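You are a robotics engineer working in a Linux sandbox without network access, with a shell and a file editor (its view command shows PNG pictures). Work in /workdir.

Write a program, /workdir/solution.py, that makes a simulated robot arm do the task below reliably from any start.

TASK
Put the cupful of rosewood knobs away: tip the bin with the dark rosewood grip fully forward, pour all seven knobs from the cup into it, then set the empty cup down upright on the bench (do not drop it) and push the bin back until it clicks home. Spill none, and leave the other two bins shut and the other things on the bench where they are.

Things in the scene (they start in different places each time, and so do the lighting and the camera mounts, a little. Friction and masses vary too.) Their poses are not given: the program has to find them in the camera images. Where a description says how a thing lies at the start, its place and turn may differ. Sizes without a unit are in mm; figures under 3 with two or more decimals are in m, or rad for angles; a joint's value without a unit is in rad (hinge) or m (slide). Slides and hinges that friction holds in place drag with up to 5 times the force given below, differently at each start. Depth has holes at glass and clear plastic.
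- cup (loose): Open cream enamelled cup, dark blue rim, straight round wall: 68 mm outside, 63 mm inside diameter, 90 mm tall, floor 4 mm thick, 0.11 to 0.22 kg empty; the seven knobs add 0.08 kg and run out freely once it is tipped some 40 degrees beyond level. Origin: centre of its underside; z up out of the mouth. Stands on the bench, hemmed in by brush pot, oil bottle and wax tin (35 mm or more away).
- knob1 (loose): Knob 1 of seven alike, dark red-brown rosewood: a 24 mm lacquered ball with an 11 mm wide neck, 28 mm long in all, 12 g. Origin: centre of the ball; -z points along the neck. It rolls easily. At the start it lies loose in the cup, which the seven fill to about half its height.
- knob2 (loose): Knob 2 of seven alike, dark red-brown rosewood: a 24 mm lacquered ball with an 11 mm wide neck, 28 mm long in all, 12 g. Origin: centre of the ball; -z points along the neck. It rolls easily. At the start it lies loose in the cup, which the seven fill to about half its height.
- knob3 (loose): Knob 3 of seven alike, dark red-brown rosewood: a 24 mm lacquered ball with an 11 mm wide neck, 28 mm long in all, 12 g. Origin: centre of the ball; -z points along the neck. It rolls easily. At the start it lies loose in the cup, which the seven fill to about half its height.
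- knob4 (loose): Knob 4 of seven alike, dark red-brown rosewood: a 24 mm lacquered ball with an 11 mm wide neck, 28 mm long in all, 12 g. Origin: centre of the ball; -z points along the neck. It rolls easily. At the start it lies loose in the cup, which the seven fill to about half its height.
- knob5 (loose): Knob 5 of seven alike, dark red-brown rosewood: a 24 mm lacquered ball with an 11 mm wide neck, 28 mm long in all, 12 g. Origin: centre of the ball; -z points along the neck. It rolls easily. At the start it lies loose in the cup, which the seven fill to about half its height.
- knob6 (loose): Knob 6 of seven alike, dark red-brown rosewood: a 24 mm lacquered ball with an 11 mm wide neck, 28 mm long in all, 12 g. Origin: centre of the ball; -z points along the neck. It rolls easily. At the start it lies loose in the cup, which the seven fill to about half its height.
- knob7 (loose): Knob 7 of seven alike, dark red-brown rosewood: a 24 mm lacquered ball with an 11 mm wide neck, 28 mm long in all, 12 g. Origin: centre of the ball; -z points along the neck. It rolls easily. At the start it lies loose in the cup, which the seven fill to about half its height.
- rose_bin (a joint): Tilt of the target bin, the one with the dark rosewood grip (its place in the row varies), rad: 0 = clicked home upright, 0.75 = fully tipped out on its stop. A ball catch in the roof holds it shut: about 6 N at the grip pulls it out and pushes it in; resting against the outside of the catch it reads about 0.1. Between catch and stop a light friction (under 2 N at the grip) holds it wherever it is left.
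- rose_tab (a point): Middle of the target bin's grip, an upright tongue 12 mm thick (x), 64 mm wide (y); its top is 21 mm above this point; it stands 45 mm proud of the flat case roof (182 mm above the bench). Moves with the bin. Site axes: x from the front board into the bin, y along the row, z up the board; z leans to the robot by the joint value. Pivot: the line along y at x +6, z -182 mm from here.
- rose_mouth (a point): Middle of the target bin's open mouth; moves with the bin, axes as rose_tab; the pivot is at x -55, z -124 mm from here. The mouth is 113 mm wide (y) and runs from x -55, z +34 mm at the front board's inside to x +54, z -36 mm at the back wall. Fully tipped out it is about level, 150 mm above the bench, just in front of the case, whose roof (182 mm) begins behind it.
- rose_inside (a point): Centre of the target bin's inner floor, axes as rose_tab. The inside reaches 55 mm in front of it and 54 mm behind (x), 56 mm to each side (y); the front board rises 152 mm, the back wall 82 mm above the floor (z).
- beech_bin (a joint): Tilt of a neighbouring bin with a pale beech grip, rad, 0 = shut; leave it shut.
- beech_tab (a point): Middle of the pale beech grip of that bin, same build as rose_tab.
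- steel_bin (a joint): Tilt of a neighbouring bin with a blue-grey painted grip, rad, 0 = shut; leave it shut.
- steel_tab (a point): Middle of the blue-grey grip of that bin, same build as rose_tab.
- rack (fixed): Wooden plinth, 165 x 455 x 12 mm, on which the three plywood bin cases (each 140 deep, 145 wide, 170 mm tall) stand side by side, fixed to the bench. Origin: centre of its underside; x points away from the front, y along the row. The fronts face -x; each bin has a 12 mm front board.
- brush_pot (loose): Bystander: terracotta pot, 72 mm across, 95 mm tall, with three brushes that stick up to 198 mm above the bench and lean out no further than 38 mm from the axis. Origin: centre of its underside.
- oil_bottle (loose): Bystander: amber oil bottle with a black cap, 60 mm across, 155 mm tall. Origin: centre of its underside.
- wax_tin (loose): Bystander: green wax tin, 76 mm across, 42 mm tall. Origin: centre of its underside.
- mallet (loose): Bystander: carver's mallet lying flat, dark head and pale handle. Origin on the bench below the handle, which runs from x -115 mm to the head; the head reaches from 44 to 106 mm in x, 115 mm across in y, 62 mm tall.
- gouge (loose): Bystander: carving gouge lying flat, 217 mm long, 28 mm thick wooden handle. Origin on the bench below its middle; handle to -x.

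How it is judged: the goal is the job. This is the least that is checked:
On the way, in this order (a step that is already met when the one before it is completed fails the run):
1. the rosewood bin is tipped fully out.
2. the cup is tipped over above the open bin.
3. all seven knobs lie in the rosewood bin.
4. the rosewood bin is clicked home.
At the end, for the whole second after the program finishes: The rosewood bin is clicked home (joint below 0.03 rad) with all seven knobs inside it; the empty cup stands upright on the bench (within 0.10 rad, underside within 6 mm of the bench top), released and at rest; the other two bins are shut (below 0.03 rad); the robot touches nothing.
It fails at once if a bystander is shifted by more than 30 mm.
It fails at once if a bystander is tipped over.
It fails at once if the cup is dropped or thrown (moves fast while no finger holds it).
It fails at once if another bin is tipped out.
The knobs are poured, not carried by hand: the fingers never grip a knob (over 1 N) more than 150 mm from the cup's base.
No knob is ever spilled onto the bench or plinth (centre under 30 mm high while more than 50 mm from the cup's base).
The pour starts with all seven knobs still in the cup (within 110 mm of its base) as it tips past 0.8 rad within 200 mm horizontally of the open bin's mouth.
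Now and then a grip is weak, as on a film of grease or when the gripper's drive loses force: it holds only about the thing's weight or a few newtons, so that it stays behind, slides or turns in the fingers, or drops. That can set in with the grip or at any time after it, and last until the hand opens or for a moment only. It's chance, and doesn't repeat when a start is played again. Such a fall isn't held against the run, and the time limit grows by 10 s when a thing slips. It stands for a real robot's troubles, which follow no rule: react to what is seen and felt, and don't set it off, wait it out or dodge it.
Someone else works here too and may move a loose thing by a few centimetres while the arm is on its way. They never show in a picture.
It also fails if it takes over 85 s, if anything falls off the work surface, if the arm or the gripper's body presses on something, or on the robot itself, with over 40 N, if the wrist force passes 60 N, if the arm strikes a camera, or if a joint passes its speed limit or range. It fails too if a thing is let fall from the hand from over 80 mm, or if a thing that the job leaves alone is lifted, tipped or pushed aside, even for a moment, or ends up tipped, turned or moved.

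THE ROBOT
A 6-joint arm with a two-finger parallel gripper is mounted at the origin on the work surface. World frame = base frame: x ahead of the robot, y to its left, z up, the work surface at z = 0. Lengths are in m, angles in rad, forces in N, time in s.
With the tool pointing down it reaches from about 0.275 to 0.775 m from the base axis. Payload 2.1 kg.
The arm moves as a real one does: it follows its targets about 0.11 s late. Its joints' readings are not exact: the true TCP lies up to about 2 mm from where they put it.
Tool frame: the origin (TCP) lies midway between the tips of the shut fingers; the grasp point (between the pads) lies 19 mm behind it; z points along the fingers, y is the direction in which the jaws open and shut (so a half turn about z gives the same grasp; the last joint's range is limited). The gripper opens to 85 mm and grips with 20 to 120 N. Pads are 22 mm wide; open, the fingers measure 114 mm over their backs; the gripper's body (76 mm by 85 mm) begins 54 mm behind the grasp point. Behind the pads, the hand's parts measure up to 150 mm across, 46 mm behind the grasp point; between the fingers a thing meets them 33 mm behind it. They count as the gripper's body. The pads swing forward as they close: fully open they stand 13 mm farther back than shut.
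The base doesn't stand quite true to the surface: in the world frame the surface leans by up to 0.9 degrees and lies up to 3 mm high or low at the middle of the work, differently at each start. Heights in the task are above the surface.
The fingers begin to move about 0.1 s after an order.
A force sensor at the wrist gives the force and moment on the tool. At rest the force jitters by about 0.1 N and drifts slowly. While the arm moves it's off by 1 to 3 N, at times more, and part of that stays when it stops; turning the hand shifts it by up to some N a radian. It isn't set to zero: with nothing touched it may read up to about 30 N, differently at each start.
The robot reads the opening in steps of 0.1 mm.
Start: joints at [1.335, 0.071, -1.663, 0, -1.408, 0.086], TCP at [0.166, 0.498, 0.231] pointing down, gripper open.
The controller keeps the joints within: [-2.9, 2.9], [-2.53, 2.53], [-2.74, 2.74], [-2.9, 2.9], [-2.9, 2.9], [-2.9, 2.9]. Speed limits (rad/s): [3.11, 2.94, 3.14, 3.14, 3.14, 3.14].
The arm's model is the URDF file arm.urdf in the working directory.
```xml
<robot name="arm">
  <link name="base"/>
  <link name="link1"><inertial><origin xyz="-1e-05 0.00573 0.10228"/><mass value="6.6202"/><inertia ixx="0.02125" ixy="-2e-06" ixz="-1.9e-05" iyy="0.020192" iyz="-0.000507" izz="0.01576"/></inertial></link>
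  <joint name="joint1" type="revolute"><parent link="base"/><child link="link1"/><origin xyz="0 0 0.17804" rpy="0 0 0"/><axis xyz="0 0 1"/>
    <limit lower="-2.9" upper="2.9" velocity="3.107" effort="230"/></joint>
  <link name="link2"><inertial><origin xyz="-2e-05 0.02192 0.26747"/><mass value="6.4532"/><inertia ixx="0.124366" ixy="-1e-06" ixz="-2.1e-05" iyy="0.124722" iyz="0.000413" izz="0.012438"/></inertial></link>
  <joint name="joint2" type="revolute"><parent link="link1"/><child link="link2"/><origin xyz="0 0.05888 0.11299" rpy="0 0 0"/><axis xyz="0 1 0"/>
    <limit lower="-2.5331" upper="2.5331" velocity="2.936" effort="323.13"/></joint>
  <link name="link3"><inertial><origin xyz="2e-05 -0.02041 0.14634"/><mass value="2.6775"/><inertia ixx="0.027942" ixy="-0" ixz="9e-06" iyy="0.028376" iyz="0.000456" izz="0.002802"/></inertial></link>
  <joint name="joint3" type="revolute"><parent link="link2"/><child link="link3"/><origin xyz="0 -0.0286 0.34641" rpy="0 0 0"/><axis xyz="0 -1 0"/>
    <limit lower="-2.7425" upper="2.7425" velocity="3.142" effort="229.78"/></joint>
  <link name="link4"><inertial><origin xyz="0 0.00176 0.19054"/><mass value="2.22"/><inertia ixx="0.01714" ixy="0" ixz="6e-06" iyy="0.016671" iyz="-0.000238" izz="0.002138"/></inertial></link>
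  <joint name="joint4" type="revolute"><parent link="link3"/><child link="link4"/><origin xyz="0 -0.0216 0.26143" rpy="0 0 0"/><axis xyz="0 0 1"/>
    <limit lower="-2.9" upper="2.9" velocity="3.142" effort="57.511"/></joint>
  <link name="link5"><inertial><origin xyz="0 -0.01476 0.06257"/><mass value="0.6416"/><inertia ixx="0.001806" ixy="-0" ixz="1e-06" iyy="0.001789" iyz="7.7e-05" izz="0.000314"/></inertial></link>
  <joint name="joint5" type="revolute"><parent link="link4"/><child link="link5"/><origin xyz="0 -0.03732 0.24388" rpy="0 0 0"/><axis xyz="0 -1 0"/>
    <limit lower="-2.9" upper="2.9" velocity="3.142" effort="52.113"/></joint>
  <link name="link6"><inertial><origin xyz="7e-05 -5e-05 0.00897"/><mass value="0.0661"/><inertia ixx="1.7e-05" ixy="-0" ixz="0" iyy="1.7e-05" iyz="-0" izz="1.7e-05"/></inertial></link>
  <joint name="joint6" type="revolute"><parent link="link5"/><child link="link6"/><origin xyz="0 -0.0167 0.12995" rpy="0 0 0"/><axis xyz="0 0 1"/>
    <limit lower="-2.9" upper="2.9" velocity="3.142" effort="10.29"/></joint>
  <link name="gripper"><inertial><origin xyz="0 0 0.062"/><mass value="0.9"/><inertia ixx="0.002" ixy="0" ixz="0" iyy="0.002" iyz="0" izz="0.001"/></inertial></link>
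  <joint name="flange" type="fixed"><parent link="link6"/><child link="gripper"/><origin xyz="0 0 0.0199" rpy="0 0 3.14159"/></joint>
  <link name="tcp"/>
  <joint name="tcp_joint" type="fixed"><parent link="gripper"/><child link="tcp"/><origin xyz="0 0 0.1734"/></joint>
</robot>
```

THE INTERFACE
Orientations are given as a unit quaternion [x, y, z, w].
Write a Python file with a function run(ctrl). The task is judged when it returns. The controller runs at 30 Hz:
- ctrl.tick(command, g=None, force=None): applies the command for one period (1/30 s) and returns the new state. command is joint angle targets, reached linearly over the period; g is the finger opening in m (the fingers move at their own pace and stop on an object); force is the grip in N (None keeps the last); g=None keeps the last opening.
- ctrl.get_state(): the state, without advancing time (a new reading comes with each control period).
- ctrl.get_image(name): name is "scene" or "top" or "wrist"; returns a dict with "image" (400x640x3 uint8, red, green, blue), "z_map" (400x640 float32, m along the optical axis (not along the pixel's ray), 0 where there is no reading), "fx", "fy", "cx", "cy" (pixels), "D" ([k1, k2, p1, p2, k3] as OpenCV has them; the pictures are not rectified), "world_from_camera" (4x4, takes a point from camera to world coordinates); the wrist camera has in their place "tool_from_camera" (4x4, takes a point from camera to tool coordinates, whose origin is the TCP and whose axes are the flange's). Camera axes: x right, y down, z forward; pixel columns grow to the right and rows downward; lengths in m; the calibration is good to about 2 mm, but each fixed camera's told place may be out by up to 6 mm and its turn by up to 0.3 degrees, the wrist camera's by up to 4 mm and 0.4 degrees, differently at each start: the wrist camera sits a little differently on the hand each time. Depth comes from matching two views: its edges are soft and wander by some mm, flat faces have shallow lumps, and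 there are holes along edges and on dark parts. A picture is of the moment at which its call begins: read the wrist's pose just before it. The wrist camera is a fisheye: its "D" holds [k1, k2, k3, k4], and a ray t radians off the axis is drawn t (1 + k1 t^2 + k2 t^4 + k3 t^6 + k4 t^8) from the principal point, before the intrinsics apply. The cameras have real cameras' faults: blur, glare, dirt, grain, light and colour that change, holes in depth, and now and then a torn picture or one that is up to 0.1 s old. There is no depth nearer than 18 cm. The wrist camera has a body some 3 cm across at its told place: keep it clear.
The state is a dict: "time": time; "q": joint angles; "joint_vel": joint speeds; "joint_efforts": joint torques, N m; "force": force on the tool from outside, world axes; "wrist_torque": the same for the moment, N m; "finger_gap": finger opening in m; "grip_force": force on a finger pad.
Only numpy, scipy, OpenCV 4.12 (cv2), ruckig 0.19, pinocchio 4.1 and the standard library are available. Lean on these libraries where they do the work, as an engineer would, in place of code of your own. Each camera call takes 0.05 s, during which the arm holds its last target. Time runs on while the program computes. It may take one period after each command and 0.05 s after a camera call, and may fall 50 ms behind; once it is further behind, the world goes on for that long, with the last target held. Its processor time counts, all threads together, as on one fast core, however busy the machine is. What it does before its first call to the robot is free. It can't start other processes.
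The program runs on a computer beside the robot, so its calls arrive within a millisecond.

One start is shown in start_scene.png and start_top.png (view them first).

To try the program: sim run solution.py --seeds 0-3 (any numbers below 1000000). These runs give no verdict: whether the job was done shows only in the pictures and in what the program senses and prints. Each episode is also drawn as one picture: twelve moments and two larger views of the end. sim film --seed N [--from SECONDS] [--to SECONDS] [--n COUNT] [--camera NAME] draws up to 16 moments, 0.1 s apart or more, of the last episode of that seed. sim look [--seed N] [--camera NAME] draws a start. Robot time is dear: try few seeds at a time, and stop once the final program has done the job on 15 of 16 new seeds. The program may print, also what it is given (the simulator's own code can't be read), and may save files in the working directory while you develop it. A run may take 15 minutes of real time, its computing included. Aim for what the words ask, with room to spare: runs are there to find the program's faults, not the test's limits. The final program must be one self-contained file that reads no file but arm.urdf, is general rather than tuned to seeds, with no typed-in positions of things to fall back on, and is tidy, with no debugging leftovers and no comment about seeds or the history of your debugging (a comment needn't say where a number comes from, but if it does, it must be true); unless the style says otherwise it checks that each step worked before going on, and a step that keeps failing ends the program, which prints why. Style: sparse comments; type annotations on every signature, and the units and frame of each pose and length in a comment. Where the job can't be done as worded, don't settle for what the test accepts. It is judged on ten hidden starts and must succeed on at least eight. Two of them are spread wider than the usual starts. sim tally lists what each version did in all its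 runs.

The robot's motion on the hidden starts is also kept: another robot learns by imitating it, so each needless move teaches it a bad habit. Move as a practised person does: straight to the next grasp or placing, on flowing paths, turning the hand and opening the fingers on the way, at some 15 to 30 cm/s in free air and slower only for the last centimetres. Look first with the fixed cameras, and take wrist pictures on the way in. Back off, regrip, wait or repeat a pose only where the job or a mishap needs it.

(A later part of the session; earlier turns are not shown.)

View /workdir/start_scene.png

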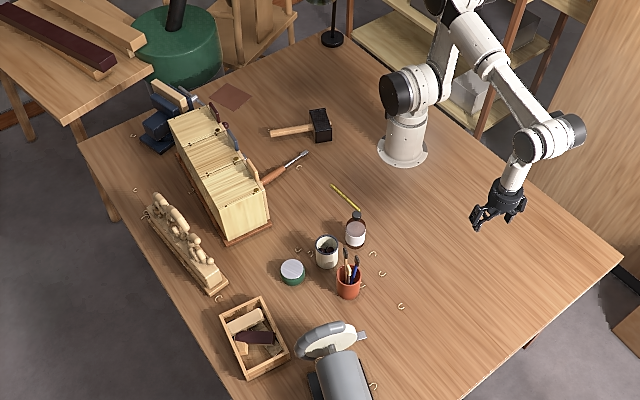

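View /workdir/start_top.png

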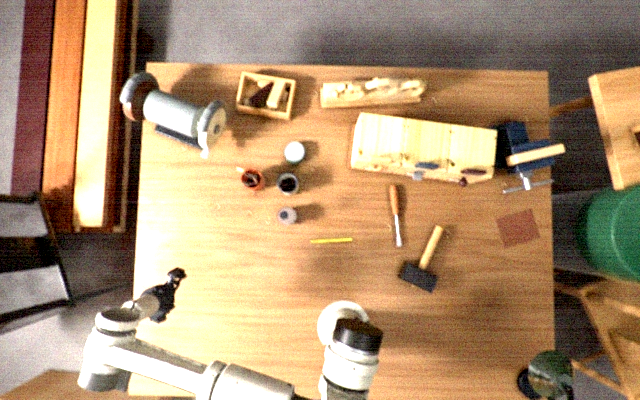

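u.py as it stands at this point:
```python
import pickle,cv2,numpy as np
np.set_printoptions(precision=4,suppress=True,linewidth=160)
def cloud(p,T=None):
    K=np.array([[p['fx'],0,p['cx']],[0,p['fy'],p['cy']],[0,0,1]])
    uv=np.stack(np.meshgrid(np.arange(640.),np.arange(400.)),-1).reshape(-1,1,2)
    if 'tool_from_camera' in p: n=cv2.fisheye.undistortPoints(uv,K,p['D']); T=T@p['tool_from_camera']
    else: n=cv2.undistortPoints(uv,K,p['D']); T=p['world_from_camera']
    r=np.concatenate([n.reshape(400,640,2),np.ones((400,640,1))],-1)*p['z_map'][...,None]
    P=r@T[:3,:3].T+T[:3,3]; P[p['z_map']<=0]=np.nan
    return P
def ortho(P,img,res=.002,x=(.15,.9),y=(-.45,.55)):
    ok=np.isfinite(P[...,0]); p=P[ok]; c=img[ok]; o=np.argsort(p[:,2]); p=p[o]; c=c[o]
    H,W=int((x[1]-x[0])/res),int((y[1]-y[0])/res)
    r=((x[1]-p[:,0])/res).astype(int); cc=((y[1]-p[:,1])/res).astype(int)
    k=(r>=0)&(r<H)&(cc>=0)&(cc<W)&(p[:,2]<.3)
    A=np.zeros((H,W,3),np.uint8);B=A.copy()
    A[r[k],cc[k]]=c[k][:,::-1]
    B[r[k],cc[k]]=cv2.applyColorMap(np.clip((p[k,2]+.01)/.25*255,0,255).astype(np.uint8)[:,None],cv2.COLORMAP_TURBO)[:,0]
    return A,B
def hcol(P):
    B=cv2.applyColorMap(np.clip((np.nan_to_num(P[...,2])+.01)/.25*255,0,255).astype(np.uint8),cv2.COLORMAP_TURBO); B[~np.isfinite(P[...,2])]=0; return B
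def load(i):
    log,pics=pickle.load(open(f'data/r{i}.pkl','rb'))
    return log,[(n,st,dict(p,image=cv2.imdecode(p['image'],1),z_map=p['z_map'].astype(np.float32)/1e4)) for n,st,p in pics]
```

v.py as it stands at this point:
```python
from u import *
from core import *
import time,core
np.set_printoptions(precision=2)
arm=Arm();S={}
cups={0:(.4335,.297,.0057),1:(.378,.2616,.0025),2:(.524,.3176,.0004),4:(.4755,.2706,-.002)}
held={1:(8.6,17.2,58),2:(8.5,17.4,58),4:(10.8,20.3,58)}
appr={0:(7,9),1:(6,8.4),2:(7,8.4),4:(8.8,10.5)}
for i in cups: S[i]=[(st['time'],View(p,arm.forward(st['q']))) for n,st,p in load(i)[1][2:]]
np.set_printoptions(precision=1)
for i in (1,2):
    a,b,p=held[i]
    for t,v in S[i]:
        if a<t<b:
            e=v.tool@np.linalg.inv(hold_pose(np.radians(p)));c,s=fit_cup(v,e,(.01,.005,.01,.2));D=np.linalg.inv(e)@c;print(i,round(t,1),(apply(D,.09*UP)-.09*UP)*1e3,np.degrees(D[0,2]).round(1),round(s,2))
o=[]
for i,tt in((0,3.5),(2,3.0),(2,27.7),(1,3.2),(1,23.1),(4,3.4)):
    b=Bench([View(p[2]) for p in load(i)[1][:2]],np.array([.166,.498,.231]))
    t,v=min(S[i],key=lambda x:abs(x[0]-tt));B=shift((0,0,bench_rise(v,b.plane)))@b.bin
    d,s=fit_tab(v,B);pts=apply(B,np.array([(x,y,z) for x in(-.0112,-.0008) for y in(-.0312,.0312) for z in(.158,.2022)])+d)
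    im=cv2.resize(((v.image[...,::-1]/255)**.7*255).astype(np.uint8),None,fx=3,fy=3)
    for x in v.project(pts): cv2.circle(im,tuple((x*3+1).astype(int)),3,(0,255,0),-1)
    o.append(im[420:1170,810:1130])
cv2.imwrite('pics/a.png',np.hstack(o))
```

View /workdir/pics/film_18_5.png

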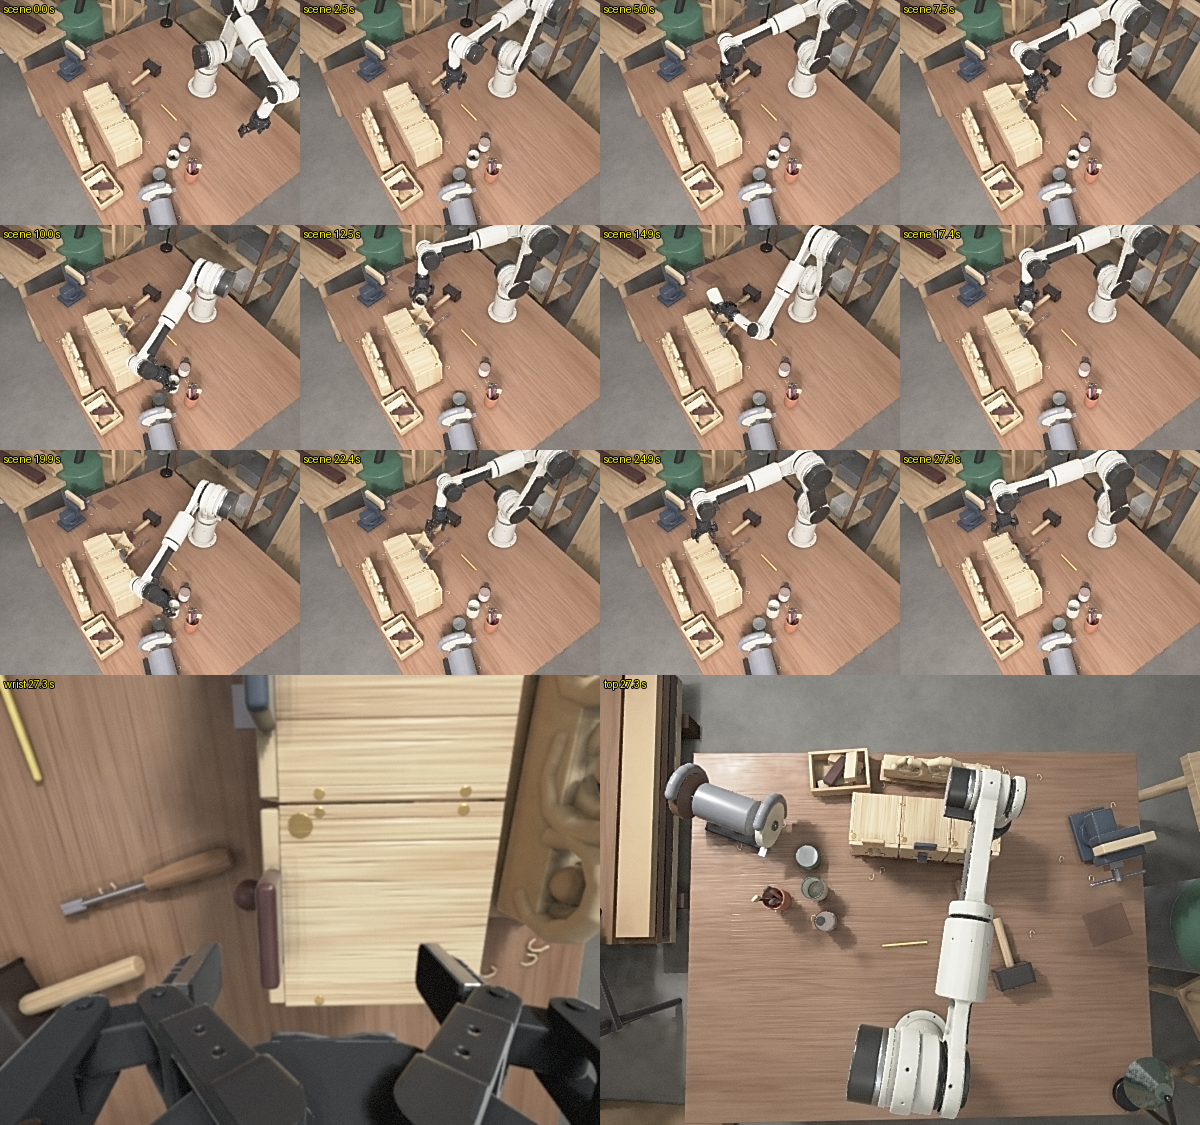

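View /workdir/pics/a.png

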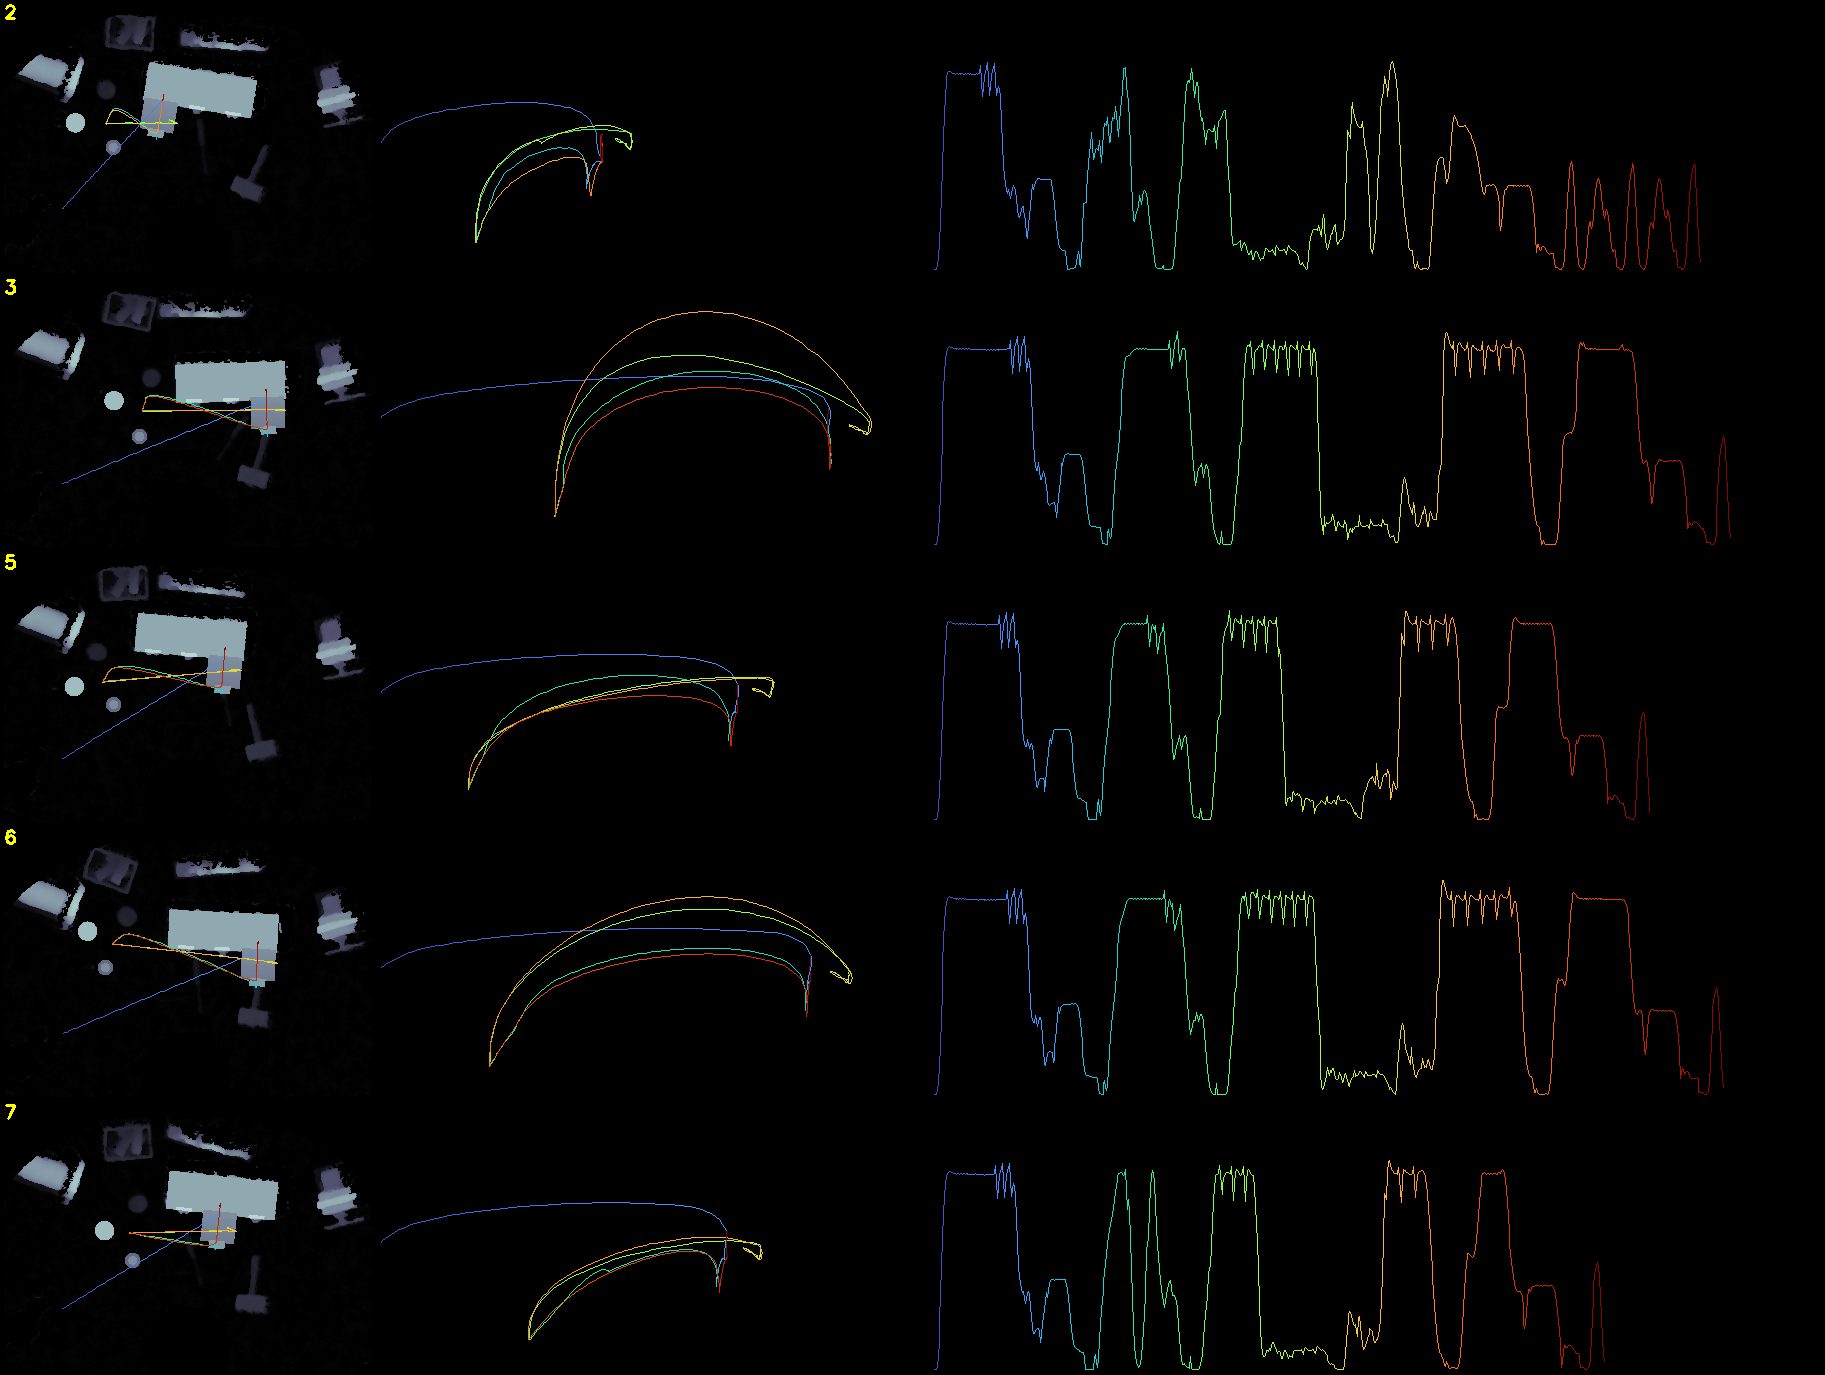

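```bash
cd /workdir; cat > v.py <<'E'
from u import *
from core import *
np.set_printoptions(precision=1)
arm=Arm()
of=HeightMap.find;sc=[]
def f(s,p,a):
    r=of(s,p,a);sc.append(r[0]);return r
HeightMap.find=f
err={0:(-3.5,-3.5),1:(-1,-10.5),2:(-6,-7),3:(-2,4.5),4:(3.5,2),5:(2.5,5),6:(-.5,5),7:(-1.5,3.5)}
for i in range(8):
    log,pics=load(i);sc.clear();V=[View(p[2]) for p in pics[:2]];b=Bench(V,np.array([.166,.498,.231]));top=[x.copy() for x in sc];e=np.array(err[i])/1e3
    P=np.vstack([v.cloud() for v in V]);L=apply(np.linalg.inv(b.bin),P);L[:,1]+=b.slot*BIN_PITCH
    T=L[(abs(L[:,0]+.006)<.02)&(L[:,2]>.18)&(L[:,2]<.22)&(abs(L[:,1])<.21)]
    ty=[np.mean(np.percentile(T[abs(T[:,1]-k*BIN_PITCH)<.06,1],[5,95]))-k*BIN_PITCH for k in(-1,0,1)]
    ts=np.array([l[2]['time'] for l in log]);Q=np.array([l[2]['q'] for l in log]);R=[]
    for n,st,p in pics[2:]:
        v=View(p,[arm.forward(np.array([np.interp(st['time']-a,ts,c) for c in Q.T])) for a in PICTURE_AGES]);d=np.linalg.norm(v.tool[:3,3]-b.cup)
        if 6<st['time']<10 and .13<d<.27:
            r=bench_rise(v,b.plane);backdate(v,b.plane+[0,0,{0:0,1:4,2:-2,3:-4,4:0,5:2,6:6,7:3}[i]/1e3]);W=v.cloud(2);W[:,2]-=plane_z(b.plane,W)+bench_rise(v,b.plane);H=HeightMap(W[W[:,2]<.21])
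            R.append([of(H,pr,HeightMap.disc(t,.03))[0]-t-e for pr,t in zip((BOTTLE_PROFILE,CUP_PROFILE,POT_PROFILE),top)]+[fit_cup(v,shift(b.cup+[0,0,r]),(.03,.03,0,0))[0][:2,3]-top[1]-e])
    c,s=fit_cup(V[0],shift(b.cup),(.015,.015,0,0))
    print(i,b.slot,'tabs',np.array(ty)*1e3,'bottle,cup,pot,rim',(np.median(R,0)*1e3).round().tolist(),'toprim',(c[:2,3]-top[1])*1e3,round(s,2))
E
python3 v.py
```

```text
0 0 tabs [1.  0.8 0.3] bottle,cup,pot,rim [[-3.0, -9.0], [-6.0, -8.0], [-1.0, -5.0], [-1.0, -8.0]] toprim [ 0.6 -3.1] 0.41
1 1 tabs [2.3 0.9 0.1] bottle,cup,pot,rim [[5.0, -5.0], [-1.0, -2.0], [1.0, -4.0], [1.0, -4.0]] toprim [-5.  -1.2] 0.39
2 1 tabs [-0.7 -0.2 -2.9] bottle,cup,pot,rim [[5.0, 6.0], [-3.0, 2.0], [2.0, 4.0], [-1.0, -1.0]] toprim [-11.2 -17.5] 0.52
3 -1 tabs [ 0.2 -0.8  0.1] bottle,cup,pot,rim [[5.0, -6.0], [-5.0, -2.0], [1.0, -1.0], [-3.0, -3.0]] toprim [-1.2  0. ] 0.49
4 0 tabs [1.6 1.5 0.2] bottle,cup,pot,rim [[-3.0, -3.0], [-2.0, 3.0], [-7.0, -3.0], [-2.0, -1.0]] toprim [ 0.6 -3.1] 0.49
5 -1 tabs [-0.2 -0.8 -1.8] bottle,cup,pot,rim [[-2.0, -8.0], [-10.0, -7.0], [-6.0, -8.0], [-8.0, -10.0]] toprim [ 0.  -3.7] 0.43
6 -1 tabs [2.3 1.3 0.2] bottle,cup,pot,rim [[4.0, -12.0], [-0.0, -10.0], [3.0, -10.0], [1.0, -9.0]] toprim [-12.5 -18.1] 0.48
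7 0 tabs [ 1.7  1.3 -0.2] bottle,cup,pot,rim [[2.0, -7.0], [-4.0, -1.0], [-2.0, -15.0], [-5.0, -7.0]] toprim [ -3.1 -10. ] 0.48
```

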